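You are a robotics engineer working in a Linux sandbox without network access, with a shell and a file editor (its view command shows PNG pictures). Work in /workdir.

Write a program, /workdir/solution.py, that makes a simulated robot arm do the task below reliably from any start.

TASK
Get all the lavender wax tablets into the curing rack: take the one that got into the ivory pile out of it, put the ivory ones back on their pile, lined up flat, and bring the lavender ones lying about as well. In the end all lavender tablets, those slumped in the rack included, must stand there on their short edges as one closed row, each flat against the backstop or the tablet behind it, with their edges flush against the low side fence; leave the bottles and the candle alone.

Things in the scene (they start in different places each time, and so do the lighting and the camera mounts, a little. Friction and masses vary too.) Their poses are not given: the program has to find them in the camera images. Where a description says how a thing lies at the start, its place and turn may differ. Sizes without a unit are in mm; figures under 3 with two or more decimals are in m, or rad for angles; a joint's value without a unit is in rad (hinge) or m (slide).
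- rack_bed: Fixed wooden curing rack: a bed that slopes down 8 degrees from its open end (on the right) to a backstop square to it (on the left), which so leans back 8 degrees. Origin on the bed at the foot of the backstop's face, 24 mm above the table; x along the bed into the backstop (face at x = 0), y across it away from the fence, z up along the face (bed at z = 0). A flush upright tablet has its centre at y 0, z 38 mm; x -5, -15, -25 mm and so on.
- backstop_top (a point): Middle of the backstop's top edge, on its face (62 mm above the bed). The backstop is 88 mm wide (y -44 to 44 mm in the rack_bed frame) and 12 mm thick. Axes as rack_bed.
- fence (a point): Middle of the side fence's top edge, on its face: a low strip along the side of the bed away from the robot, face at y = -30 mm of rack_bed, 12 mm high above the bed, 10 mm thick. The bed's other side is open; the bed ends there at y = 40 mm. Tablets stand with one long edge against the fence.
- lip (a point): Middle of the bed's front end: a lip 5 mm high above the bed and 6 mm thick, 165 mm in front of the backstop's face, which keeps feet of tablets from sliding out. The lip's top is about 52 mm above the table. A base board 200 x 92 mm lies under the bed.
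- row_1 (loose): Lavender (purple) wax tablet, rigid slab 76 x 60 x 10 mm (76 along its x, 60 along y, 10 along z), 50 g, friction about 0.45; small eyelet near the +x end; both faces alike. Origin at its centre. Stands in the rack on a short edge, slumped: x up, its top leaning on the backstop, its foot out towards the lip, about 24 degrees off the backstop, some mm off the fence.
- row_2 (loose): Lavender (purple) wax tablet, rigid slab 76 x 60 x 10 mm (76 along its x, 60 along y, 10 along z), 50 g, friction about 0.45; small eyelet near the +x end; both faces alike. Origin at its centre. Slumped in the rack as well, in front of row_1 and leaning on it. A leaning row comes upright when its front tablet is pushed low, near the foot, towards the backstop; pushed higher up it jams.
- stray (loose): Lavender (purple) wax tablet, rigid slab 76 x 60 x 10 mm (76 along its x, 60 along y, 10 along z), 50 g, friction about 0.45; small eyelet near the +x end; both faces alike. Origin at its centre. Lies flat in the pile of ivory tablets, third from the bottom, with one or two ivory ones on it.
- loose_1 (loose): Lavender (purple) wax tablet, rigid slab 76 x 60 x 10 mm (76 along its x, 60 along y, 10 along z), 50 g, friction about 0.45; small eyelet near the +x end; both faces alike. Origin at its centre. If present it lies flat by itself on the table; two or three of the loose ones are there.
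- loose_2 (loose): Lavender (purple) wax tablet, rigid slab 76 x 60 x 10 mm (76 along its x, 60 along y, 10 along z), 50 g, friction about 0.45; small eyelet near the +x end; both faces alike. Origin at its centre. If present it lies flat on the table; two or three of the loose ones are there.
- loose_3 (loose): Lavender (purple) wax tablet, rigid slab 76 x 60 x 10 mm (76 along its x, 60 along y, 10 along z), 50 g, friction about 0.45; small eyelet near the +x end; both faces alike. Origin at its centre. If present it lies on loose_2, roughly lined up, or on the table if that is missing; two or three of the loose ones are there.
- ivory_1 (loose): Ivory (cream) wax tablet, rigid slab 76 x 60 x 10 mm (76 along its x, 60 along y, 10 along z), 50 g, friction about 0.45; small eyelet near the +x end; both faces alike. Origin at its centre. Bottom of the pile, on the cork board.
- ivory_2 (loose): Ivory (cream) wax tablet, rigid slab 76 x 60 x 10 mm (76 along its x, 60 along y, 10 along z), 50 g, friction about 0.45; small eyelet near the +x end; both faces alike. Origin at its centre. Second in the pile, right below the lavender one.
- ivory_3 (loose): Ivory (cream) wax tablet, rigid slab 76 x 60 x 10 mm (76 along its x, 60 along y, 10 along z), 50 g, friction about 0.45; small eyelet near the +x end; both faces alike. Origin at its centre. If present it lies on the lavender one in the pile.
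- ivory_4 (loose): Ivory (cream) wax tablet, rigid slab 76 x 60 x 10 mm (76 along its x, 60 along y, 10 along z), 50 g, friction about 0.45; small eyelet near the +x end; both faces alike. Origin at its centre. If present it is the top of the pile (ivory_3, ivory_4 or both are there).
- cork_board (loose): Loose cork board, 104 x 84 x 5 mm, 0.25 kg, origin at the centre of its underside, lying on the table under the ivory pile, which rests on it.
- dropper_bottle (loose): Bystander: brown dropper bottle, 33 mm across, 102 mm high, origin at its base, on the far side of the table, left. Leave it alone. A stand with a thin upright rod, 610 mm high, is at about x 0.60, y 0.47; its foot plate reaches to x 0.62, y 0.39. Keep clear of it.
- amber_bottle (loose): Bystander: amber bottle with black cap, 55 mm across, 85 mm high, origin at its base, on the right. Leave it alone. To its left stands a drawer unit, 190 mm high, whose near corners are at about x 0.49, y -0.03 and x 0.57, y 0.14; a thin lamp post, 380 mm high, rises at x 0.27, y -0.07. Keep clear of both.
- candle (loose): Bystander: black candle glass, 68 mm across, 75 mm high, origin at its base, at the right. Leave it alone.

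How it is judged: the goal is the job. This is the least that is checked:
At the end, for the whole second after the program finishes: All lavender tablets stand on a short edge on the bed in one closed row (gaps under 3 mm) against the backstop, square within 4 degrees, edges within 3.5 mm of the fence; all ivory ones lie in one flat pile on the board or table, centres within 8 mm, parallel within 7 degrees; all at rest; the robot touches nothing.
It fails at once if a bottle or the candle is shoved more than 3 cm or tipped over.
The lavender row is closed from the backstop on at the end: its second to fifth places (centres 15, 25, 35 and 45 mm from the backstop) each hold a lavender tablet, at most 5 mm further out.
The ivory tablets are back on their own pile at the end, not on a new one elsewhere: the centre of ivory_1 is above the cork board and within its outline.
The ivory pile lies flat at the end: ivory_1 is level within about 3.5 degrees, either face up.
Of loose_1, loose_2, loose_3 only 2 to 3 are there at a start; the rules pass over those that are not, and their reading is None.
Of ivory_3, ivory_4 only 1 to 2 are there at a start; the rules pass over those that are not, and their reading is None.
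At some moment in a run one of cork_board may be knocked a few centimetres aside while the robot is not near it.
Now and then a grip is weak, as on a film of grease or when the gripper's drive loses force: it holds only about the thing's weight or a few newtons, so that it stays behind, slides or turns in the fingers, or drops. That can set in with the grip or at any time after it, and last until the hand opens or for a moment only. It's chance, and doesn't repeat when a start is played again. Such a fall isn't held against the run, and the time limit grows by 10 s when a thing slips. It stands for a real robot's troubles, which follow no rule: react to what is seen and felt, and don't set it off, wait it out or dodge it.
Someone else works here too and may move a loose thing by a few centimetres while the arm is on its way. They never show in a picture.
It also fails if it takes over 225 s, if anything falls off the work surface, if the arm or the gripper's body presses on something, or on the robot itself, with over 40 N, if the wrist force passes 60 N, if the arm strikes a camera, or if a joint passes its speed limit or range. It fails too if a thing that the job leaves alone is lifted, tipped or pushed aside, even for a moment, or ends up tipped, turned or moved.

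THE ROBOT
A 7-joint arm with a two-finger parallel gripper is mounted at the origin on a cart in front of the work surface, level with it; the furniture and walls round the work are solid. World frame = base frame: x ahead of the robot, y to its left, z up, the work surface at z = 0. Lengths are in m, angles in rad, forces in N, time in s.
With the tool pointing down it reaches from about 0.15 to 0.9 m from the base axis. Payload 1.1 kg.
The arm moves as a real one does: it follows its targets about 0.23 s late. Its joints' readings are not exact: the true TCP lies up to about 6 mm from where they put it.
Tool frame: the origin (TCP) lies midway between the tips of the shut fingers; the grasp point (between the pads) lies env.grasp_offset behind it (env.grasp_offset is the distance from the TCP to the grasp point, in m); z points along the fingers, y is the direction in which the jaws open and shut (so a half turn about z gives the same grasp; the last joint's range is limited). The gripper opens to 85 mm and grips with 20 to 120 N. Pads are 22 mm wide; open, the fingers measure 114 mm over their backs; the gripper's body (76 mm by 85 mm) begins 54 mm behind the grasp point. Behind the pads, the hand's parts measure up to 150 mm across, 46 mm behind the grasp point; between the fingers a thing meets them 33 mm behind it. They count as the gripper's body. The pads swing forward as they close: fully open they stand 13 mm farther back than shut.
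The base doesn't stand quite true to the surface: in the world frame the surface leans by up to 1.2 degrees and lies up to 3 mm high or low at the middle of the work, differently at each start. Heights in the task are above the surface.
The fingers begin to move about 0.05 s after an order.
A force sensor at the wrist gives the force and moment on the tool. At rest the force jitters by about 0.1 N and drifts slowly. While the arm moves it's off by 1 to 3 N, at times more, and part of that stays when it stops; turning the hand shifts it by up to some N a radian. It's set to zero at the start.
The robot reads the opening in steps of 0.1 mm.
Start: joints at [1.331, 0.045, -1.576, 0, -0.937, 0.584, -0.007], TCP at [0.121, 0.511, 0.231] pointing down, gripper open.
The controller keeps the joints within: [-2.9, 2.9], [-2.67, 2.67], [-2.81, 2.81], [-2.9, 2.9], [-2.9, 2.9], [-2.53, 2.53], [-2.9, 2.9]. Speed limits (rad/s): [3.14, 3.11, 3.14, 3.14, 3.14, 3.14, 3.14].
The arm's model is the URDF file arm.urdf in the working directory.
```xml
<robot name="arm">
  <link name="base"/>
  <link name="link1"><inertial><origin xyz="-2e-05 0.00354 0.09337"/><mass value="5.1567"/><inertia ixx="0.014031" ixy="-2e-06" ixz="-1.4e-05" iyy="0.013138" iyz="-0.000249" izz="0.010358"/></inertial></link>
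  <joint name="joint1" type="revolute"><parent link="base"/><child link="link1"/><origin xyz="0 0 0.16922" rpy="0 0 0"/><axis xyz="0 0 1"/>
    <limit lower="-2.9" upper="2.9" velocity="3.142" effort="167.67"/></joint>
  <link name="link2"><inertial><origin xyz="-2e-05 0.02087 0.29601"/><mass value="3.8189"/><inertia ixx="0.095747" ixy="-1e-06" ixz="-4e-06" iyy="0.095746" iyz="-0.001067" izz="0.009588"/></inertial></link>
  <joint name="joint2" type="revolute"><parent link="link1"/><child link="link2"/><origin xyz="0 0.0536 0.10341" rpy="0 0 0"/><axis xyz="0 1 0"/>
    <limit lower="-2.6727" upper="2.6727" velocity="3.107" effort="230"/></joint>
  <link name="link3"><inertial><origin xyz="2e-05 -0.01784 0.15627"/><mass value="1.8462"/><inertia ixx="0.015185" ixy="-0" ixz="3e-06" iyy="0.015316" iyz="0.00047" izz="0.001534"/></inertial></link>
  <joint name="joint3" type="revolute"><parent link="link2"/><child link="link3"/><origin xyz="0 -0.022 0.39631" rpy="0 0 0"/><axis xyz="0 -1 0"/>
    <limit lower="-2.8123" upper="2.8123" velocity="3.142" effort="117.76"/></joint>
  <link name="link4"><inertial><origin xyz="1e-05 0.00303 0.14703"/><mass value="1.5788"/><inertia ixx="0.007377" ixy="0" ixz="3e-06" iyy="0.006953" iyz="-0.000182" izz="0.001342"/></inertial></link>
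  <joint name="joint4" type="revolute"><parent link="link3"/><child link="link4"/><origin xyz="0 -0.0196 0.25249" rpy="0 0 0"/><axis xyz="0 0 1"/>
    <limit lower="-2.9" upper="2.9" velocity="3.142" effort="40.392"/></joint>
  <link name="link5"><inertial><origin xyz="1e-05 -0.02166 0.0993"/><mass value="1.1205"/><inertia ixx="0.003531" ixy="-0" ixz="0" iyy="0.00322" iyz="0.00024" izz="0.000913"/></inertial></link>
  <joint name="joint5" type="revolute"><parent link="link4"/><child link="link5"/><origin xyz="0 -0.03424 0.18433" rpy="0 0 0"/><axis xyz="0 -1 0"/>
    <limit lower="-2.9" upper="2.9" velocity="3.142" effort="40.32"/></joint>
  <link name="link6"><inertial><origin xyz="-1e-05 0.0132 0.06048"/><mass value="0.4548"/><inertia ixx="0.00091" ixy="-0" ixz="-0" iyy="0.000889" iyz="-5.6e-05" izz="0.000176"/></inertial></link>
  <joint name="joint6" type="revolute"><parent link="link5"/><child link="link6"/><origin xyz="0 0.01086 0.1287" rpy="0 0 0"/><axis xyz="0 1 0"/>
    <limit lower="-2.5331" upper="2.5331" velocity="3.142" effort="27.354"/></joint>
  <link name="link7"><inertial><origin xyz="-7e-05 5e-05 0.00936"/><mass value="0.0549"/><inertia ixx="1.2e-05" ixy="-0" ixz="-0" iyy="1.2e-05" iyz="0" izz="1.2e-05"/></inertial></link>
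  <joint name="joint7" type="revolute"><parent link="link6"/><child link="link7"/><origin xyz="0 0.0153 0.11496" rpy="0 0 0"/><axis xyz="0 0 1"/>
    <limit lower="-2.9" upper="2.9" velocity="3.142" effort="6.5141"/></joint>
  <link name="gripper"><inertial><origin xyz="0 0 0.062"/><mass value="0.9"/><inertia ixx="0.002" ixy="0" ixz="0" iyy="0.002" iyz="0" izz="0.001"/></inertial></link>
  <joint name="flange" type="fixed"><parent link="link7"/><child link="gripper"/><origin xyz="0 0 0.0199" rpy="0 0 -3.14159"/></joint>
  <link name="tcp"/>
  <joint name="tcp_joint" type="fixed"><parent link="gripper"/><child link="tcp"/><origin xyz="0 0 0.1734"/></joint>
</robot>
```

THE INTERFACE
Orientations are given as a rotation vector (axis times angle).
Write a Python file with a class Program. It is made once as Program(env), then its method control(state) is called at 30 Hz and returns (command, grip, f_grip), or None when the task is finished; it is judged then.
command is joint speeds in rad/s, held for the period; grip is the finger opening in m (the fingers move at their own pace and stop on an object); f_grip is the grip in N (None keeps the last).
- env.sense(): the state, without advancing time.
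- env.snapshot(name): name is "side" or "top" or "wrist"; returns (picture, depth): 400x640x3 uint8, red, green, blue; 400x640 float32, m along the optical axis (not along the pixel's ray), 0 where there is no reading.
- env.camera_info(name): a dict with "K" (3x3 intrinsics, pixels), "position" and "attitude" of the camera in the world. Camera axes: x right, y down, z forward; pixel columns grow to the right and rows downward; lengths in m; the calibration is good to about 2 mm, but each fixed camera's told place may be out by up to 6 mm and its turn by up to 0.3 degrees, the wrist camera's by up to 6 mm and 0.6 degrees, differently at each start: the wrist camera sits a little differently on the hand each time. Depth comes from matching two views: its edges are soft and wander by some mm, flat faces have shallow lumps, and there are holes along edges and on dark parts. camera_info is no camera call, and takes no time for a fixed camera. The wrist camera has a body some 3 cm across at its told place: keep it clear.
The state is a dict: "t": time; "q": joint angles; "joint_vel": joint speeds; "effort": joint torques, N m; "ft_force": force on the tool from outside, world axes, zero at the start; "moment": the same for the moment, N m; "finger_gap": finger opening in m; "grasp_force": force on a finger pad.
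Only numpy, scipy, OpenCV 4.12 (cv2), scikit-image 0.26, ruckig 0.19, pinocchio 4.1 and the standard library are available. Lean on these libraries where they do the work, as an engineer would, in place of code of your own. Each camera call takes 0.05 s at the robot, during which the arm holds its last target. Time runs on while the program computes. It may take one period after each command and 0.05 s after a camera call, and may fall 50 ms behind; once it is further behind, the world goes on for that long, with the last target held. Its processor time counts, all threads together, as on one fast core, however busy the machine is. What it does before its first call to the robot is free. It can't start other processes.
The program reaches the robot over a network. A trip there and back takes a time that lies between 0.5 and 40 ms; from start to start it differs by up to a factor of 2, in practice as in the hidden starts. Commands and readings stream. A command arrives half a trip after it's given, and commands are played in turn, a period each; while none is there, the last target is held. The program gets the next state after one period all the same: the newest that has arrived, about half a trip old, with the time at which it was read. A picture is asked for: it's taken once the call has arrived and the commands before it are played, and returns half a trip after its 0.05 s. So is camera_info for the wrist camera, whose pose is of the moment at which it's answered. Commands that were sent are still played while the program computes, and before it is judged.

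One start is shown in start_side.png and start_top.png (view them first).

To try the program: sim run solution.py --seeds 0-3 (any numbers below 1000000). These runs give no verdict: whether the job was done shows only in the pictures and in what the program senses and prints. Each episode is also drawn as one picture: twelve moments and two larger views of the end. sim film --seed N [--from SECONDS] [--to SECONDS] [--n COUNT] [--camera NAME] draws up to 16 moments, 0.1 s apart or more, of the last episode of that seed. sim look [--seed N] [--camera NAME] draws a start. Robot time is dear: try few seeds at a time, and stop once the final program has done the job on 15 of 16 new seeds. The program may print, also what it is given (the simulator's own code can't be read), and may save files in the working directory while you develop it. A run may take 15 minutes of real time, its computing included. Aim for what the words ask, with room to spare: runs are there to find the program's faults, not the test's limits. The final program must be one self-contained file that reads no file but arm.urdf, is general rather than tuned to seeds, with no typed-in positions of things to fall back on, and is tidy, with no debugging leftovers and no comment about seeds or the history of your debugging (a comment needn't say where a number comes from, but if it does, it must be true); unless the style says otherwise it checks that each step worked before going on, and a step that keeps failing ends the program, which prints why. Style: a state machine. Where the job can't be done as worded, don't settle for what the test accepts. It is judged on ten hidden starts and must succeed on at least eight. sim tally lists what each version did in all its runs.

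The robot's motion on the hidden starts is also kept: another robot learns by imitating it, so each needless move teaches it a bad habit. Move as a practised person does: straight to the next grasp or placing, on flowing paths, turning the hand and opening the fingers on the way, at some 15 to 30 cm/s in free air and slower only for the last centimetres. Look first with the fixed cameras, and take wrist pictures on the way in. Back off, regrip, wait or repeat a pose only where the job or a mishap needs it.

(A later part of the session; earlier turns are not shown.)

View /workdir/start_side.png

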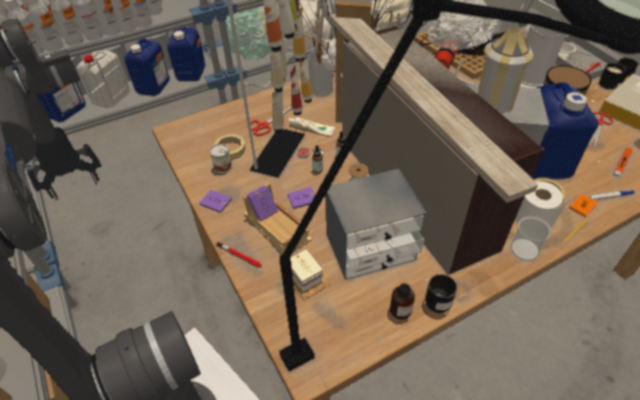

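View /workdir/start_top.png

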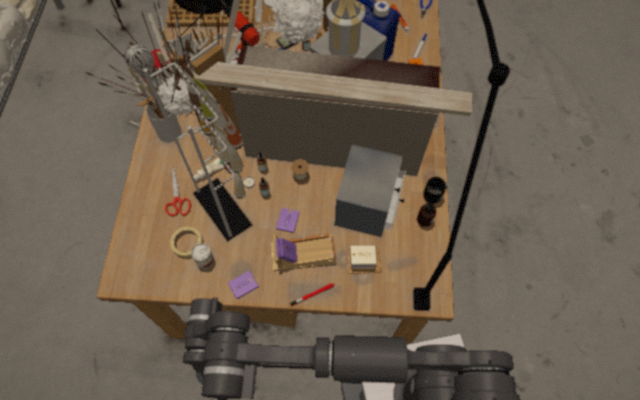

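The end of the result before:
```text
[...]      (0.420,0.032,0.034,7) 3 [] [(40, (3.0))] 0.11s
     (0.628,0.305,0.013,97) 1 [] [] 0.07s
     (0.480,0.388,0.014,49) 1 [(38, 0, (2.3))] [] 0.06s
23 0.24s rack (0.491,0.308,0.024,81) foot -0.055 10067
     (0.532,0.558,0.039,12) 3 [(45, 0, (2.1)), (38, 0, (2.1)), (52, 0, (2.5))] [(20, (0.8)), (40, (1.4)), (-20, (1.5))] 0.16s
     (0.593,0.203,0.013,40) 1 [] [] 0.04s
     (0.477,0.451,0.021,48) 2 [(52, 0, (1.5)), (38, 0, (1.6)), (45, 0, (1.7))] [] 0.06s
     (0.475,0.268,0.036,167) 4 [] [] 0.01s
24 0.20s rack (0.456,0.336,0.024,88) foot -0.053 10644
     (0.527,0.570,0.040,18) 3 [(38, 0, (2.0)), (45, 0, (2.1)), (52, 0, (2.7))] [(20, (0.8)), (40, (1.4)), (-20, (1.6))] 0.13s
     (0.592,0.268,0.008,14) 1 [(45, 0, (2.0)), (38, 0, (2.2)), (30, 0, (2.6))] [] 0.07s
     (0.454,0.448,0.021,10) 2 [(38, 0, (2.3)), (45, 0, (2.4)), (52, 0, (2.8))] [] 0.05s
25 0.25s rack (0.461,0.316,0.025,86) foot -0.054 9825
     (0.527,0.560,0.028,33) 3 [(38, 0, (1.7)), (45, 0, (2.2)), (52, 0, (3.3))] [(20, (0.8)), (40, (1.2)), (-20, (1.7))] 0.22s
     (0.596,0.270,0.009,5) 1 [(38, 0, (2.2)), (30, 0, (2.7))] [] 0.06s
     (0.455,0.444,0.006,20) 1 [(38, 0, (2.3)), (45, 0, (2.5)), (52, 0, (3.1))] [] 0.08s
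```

```bash
cd /workdir; python - <<'E'
s=open('solution.py').read()
s=s.replace('''        heights = top.height(top.points)
        pale = top.pale & top.valid & in_workspace(top.points) & (heights > 0.033) & (heights < 0.066)
        pale[pale] = ~scene.over_rack(top.points[pale], 0.004)
        piles = [face for face, outline in rough_faces(top, pale) if outline]
        if not piles:
            raise Mishap("the ivory pile is not in view", "survey")
        face = min(piles, key=lambda found: plan_distance(found, rack))
        scene.pile = Stack(face, False, max(0.045, float(top.height(face[:3, 3]))), base=BOARD)
        scene.stacks.append(scene.pile)
''','''        face = find_pile(top, scene)
        if face is None:
            raise Mishap("the ivory pile is not in view", "survey")
        scene.pile = Stack(face, False, float(top.height(face[:3, 3])), base=BOARD)
        scene.stacks.append(scene.pile)
        row = top.sample(1, top.lavender)
        scene.row_foot = np.percentile(apply(inv(rack), row[scene.over_rack(row)])[:, 0], 2)
''')
s=s.replace('''        row = top.sample(1, top.lavender)
        self.row_foot = np.percentile(apply(inv(rack), row[scene.over_rack(row)])[:, 0], 2)
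''','')
s=s.replace("self.load = self.target = self.lost_at = self.row_foot = None","self.load = self.target = self.lost_at = None")
s=s.replace("self.row_foot","scene.row_foot")
s=s.replace('''        self.row = ROW_AT_START
''','''        self.row = ROW_AT_START
        self.row_foot = 0.0         # how far the front tablet's foot reaches out, in the rack frame
''')
s=s.replace('''        in_row = (in_rack[:, 0] > -self.row * THICK - 0.045) & self.over_rack(points, 0.006) & (in_rack[:, 2] > 0.012)
''','''        in_row = (in_rack[:, 0] > self.row_foot - 0.015) & self.over_rack(points, 0.006) & (in_rack[:, 2] > -0.008)
''')
s=s.replace('''        scene.row = count
''','''        scene.row, scene.row_foot = count, -count * THICK
''')
s=s.replace('''def standing_things(''','''def find_pile(view, scene):
    """The ivory pile's top face from the top view: pale, as high as the pile and a tablet's size."""
    heights = view.height(view.points)
    pale = view.pale & view.valid & in_workspace(view.points) & (heights > 0.036) & (heights < 0.12)
    pale[pale] = ~scene.over_rack(view.points[pale], 0.004)
    piles = [(misfit, face) for face, misfit in rough_faces(view, pale) if 0.038 < face[2, 3] < 0.064 and misfit < 0.025]
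    return min(piles, key=lambda found: found[0])[1] if piles else None


def standing_things(''')
s=s.replace('''and whether each has a tablet's outline."""''','''and how far each is off a tablet's size."""''')
s=s.replace("yield face, abs(length - LENGTH) < 0.014 and abs(width - WIDTH) < 0.014","yield face, max(abs(length - LENGTH), abs(width - WIDTH))")
s=s.replace("for face, outline in rough_faces(view, mask):","for face, misfit in rough_faces(view, mask):").replace("(lavender or outline)","(lavender or misfit < 0.014)")
open('solution.py','w').write(s)
s=open('dev/off.py').read()
s=s.replace("p.row_foot","sc.row_foot").replace("        g=p.rack_grasps(s.face,ob)\n","        g=p.rack_grasps(s.face,ob)\n        if not g and s is not sc.pile: fl=p.flat_grasps(s,1,ob,(0,np.pi))\n").replace("        sc2=s.face\n","        d0=desc(s.face)\n").replace("print('    ',desc(s.face)","print('    ',d0")
open('dev/off.py','w').write(s)
E
OMP_NUM_THREADS=1 python dev/off.py 2>&1 | sed 's/np.float64//g'
```

```text
0 0.27s rack (0.534,0.395,0.023,80) foot -0.054 10162
     (0.447,-0.087,0.053,118) 3 [(45, 0, (4.0)), (52, 0, (4.7))] [(40, (3.2))] 0.15s
     (0.657,0.241,0.019,44) 2 [] [(0, (0.9)), (20, (1.3)), (0, (1.4)), (20, (2.5))] 0.10s
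     (0.390,0.394,0.009,74) 1 [(45, 3, (2.4)), (38, 0, (2.6)), (38, 3, (2.6)), (45, 0, (2.8))] [] 0.05s
1 0.17s rack (0.443,0.368,0.021,95) foot -0.054 10485
     (0.419,0.118,0.052,17) 3 [(30, 0, (3.2))] [(0, (1.0)), (20, (1.3)), (40, (2.8))] 0.14s
     (0.644,0.247,0.007,137) 1 [(45, 3, (2.2)), (38, 3, (2.2)), (52, 3, (2.6))] [] 0.07s
     (0.469,0.455,0.010,161) 1 [(45, 3, (2.1)), (38, 3, (2.3)), (52, 3, (2.4))] [] 0.04s
2 0.16s rack (0.487,0.302,0.025,82) foot -0.054 9612
     (0.426,-0.077,0.054,96) 3 [(45, 3, (2.2)), (38, 3, (2.4)), (45, 0, (3.7)), (38, 0, (3.8))] [(20, (1.5)), (-20, (1.5)), (-20, (2.7)), (20, (2.7))] 0.10s
     (0.500,0.449,0.020,147) 2 [(45, 3, (2.1)), (38, 3, (2.3)), (52, 3, (2.3))] [] 0.04s
3 0.15s rack (0.454,0.318,0.023,90) foot -0.055 9561
     (0.420,0.034,0.045,19) 3 [] [] 0.11s
     (0.600,0.275,0.010,168) 1 [(30, 3, (2.7))] [] 0.06s
     (0.481,0.443,0.005,23) 1 [(38, 0, (2.3)), (45, 0, (2.7)), (52, 0, (3.2))] [] 0.04s
4 0.18s rack (0.474,0.368,0.022,82) foot -0.053 10420
     (0.526,0.559,0.061,39) 3 [(38, 0, (1.6)), (52, 0, (2.0)), (45, 0, (2.2))] [(20, (0.8)), (40, (1.1)), (-35, (2.0))] 0.18s
     (0.644,0.242,0.007,56) 1 [] [(0, (0.9)), (0, (1.3)), (20, (1.6))] 0.09s
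     (0.459,0.499,0.019,138) 2 [] [] 0.01s
5 0.17s rack (0.491,0.351,0.023,85) foot -0.053 10498
     (0.439,0.103,0.041,5) 3 [(38, 0, (2.3)), (30, 0, (2.7))] [(20, (1.3)), (40, (1.5)), (-35, (1.8))] 0.14s
     (0.613,0.261,0.006,160) 1 [(38, 3, (2.4)), (30, 3, (2.8))] [] 0.10s
     (0.442,0.487,0.012,22) 1 [(38, 0, (2.3)), (45, 0, (2.5)), (52, 0, (3.0))] [] 0.04s
6 0.18s rack (0.493,0.332,0.024,87) foot -0.055 9426
     (0.446,0.079,0.050,73) 3 [(45, 3, (2.1)), (52, 3, (2.3)), (38, 3, (2.4))] [(0, (1.1)), (0, (1.1)), (20, (1.5))] 0.06s
     (0.658,0.190,0.010,147) 1 [(45, 3, (2.2)), (38, 3, (2.3)), (52, 3, (3.0))] [] 0.05s
     (0.483,0.468,0.020,53) 2 [(52, 0, (1.7)), (38, 0, (1.9)), (45, 0, (2.0))] [] 0.05s
7 0.19s rack (0.478,0.322,0.023,83) foot -0.052 10246
     (0.431,-0.033,0.052,129) 3 [(45, 3, (2.3)), (38, 3, (2.4)), (52, 3, (2.6))] [(-20, (1.4)), (20, (1.4)), (40, (1.7))] 0.07s
     (0.609,0.324,0.010,148) 1 [(30, 0, (4.7))] [] 0.04s
     (0.499,0.462,0.019,96) 2 [(38, 0, (2.6)), (30, 0, (3.0))] [] 0.05s
8 0.20s rack (0.456,0.337,0.024,92) foot -0.051 10182
     (0.415,0.018,0.047,175) 3 [(38, 3, (2.2)), (30, 3, (3.9))] [(40, (1.5)), (-35, (1.6))] 0.14s
     (0.600,0.278,0.019,162) 2 [(38, 3, (2.2)), (30, 3, (2.7))] [] 0.08s
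9 0.20s rack (0.463,0.381,0.021,91) foot -0.053 10526
     (0.422,0.063,0.056,126) 3 [(45, 3, (2.2)), (38, 3, (2.4)), (52, 3, (2.4))] [(0, (1.1)), (-20, (1.1)), (20, (1.2))] 0.05s
     (0.644,0.282,0.008,145) 1 [(45, 3, (2.1)), (38, 3, (2.3)), (30, 3, (2.8))] [] 0.06s
     (0.463,0.487,0.017,55) 2 [(30, 0, (2.1))] [] 0.03s
10 0.18s rack (0.528,0.366,0.023,82) foot -0.054 9780
     (0.417,0.050,0.051,141) 3 [(45, 3, (2.3)), (38, 3, (2.4)), (52, 3, (2.6))] [(0, (1.2)), (20, (1.2)), (-20, (1.3))] 0.06s
     (0.659,0.248,0.002,109) 1 [] [(0, (1.0)), (0, (1.0)), (20, (2.1))] 0.12s
     (0.471,0.476,0.010,0) 1 [(45, 0, (2.2)), (38, 0, (2.3)), (52, 0, (2.6))] [] 0.04s
11 0.21s rack (0.458,0.326,0.023,78) foot -0.054 10871
     (0.415,0.027,0.044,11) 3 [(38, 0, (3.7))] [(40, (3.0))] 0.12s
     (0.595,0.257,0.020,173) 2 [(38, 3, (2.3)), (45, 3, (2.4)), (30, 3, (2.7))] [] 0.09s
12 0.17s rack (0.466,0.276,0.023,81) foot -0.054 10396
     (0.429,-0.090,0.047,170) 3 [] [] 0.14s
     (0.594,0.205,0.008,149) 1 [(30, 3, (3.0))] [] 0.03s
     (0.466,0.375,0.016,169) 2 [(45, 3, (2.3)), (38, 3, (2.4)), (52, 3, (2.6)), (52, 0, (4.5))] [] 0.06s
13 0.18s rack (0.484,0.329,0.022,84) foot -0.054 10091
     (0.422,0.026,0.046,172) 3 [(38, 3, (2.2)), (30, 3, (2.8))] [(20, (1.5)), (40, (1.5)), (-20, (1.7))] 0.12s
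     (0.458,0.486,0.020,87) 2 [(38, 0, (2.5)), (45, 0, (2.6)), (30, 0, (2.8)), (30, 3, (3.3))] [] 0.05s
14 0.21s rack (0.454,0.351,0.023,94) foot -0.054 10210
     (0.427,-0.030,0.051,117) 3 [(45, 3, (2.2)), (38, 3, (2.4)), (52, 3, (2.5))] [(-20, (1.3)), (20, (1.3)), (40, (1.8))] 0.05s
     (0.611,0.239,0.009,89) 1 [] [(0, (0.9)), (0, (1.3))] 0.14s
     (0.438,0.462,0.019,55) 2 [(30, 0, (2.1)), (38, 0, (2.3))] [] 0.08s
15 0.18s rack (0.482,0.340,0.022,80) foot -0.054 9931
     (0.420,0.053,0.042,19) 3 [] [] 0.13s
     (0.596,0.261,0.015,159) 1 [(30, 3, (2.8)), (38, 3, (2.9))] [] 0.08s
     (0.467,0.446,0.010,172) 1 [(45, 3, (2.2)), (38, 3, (2.4)), (52, 3, (2.6))] [] 0.04s
16 0.20s rack (0.520,0.352,0.024,85) foot -0.054 9885
     (0.414,0.085,0.056,75) 3 [(45, 3, (2.1)), (52, 3, (2.3)), (38, 3, (2.7))] [(0, (1.0)), (0, (1.0)), (20, (1.5))] 0.09s
     (0.418,0.469,0.020,176) 2 [(45, 3, (2.2)), (52, 3, (2.5)), (38, 3, (2.6))] [] 0.06s
17 0.19s rack (0.472,0.294,0.023,86) foot -0.052 10315
     (0.411,0.061,0.045,163) 3 [(38, 3, (2.4)), (45, 3, (2.7)), (30, 3, (3.0))] [(20, (1.3)), (0, (1.4)), (-20, (1.5))] 0.11s
     (0.612,0.289,0.012,2) 1 [(30, 0, (2.9))] [] 0.05s
     (0.485,0.391,0.010,173) 1 [(45, 3, (2.3)), (38, 3, (2.3)), (52, 3, (2.6))] [] 0.05s
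18 0.18s rack (0.481,0.304,0.021,80) foot -0.057 10130
     (0.433,0.058,0.044,161) 3 [(38, 3, (2.5)), (45, 3, (2.5)), (52, 3, (3.5))] [(20, (1.3)), (0, (1.3)), (-20, (1.5))] 0.07s
     (0.670,0.195,0.010,64) 1 [] [(0, (1.0)), (-20, (2.2)), (20, (2.6))] 0.05s
     (0.506,0.463,0.019,89) 2 [(38, 0, (2.5)), (45, 0, (2.6)), (30, 0, (2.9))] [] 0.05s
19 0.19s rack (0.488,0.313,0.021,81) foot -0.054 9805
     (0.426,0.044,0.049,14) 3 [(38, 0, (3.8))] [(40, (3.1))] 0.10s
     (0.644,0.198,0.011,115) 1 [(38, 3, (2.7)), (30, 3, (3.0))] [] 0.05s
     (0.414,0.460,0.017,80) 2 [(45, 3, (2.5)), (38, 0, (2.5)), (45, 0, (2.7)), (38, 3, (2.7))] [] 0.04s
20 0.19s rack (0.479,0.363,0.026,88) foot -0.055 9700
     (0.429,-0.104,0.055,171) 3 [] [] 0.18s
     (0.657,0.230,0.012,55) 1 [] [(0, (0.9)), (0, (1.3)), (20, (1.6)), (20, (2.1))] 0.08s
     (0.442,0.520,0.008,67) 1 [(38, 0, (2.1)), (45, 0, (2.6)), (52, 0, (3.5))] [] 0.04s
21 0.20s rack (0.519,0.361,0.023,83) foot -0.054 10458
     (0.445,0.071,0.057,166) 3 [(38, 3, (2.1)), (45, 3, (2.5)), (52, 3, (4.0))] [(20, (1.3)), (0, (1.4)), (-20, (1.6))] 0.07s
     (0.643,0.330,0.010,0) 1 [] [] 0.01s
     (0.455,0.489,0.021,141) 2 [(45, 3, (2.0)), (52, 3, (2.3)), (38, 3, (2.3))] [] 0.06s
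22 0.18s rack (0.472,0.273,0.023,89) foot -0.054 9851
     (0.420,0.033,0.044,6) 3 [] [(40, (3.0))] 0.10s
     (0.628,0.305,0.013,97) 1 [] [(-20, (1.3)), (20, (1.3)), (0, (1.5))] 0.10s
     (0.480,0.388,0.014,49) 1 [(38, 0, (2.3))] [] 0.06s
23 0.20s rack (0.491,0.308,0.024,81) foot -0.055 10038
     (0.420,0.059,0.056,107) 3 [(45, 3, (2.2)), (52, 3, (2.4)), (38, 3, (2.4))] [(0, (1.1)), (0, (1.1)), (20, (1.3))] 0.06s
     (0.593,0.203,0.013,40) 1 [] [(0, (0.9)), (0, (1.4))] 0.07s
     (0.477,0.451,0.021,48) 2 [(52, 0, (1.5)), (38, 0, (1.6)), (45, 0, (1.7))] [] 0.04s
24 0.20s rack (0.456,0.336,0.024,88) foot -0.053 10659
     (0.422,0.020,0.045,3) 3 [] [(-35, (1.9)), (40, (2.1))] 0.10s
     (0.592,0.268,0.008,14) 1 [(45, 0, (2.0)), (38, 0, (2.2)), (30, 0, (2.6))] [] 0.07s
     (0.454,0.448,0.021,10) 2 [(38, 0, (2.3)), (45, 0, (2.4)), (52, 0, (2.8))] [] 0.05s
25 0.20s rack (0.461,0.316,0.025,86) foot -0.054 9805
     (0.420,0.051,0.046,4) 3 [(38, 0, (2.2)), (52, 0, (2.6))] [(40, (1.5)), (-35, (1.7)), (20, (2.4))] 0.13s
     (0.596,0.270,0.009,5) 1 [(38, 0, (2.2)), (30, 0, (2.7))] [] 0.06s
     (0.455,0.444,0.006,20) 1 [(38, 0, (2.3)), (45, 0, (2.5)), (52, 0, (3.1))] [] 0.05s
```

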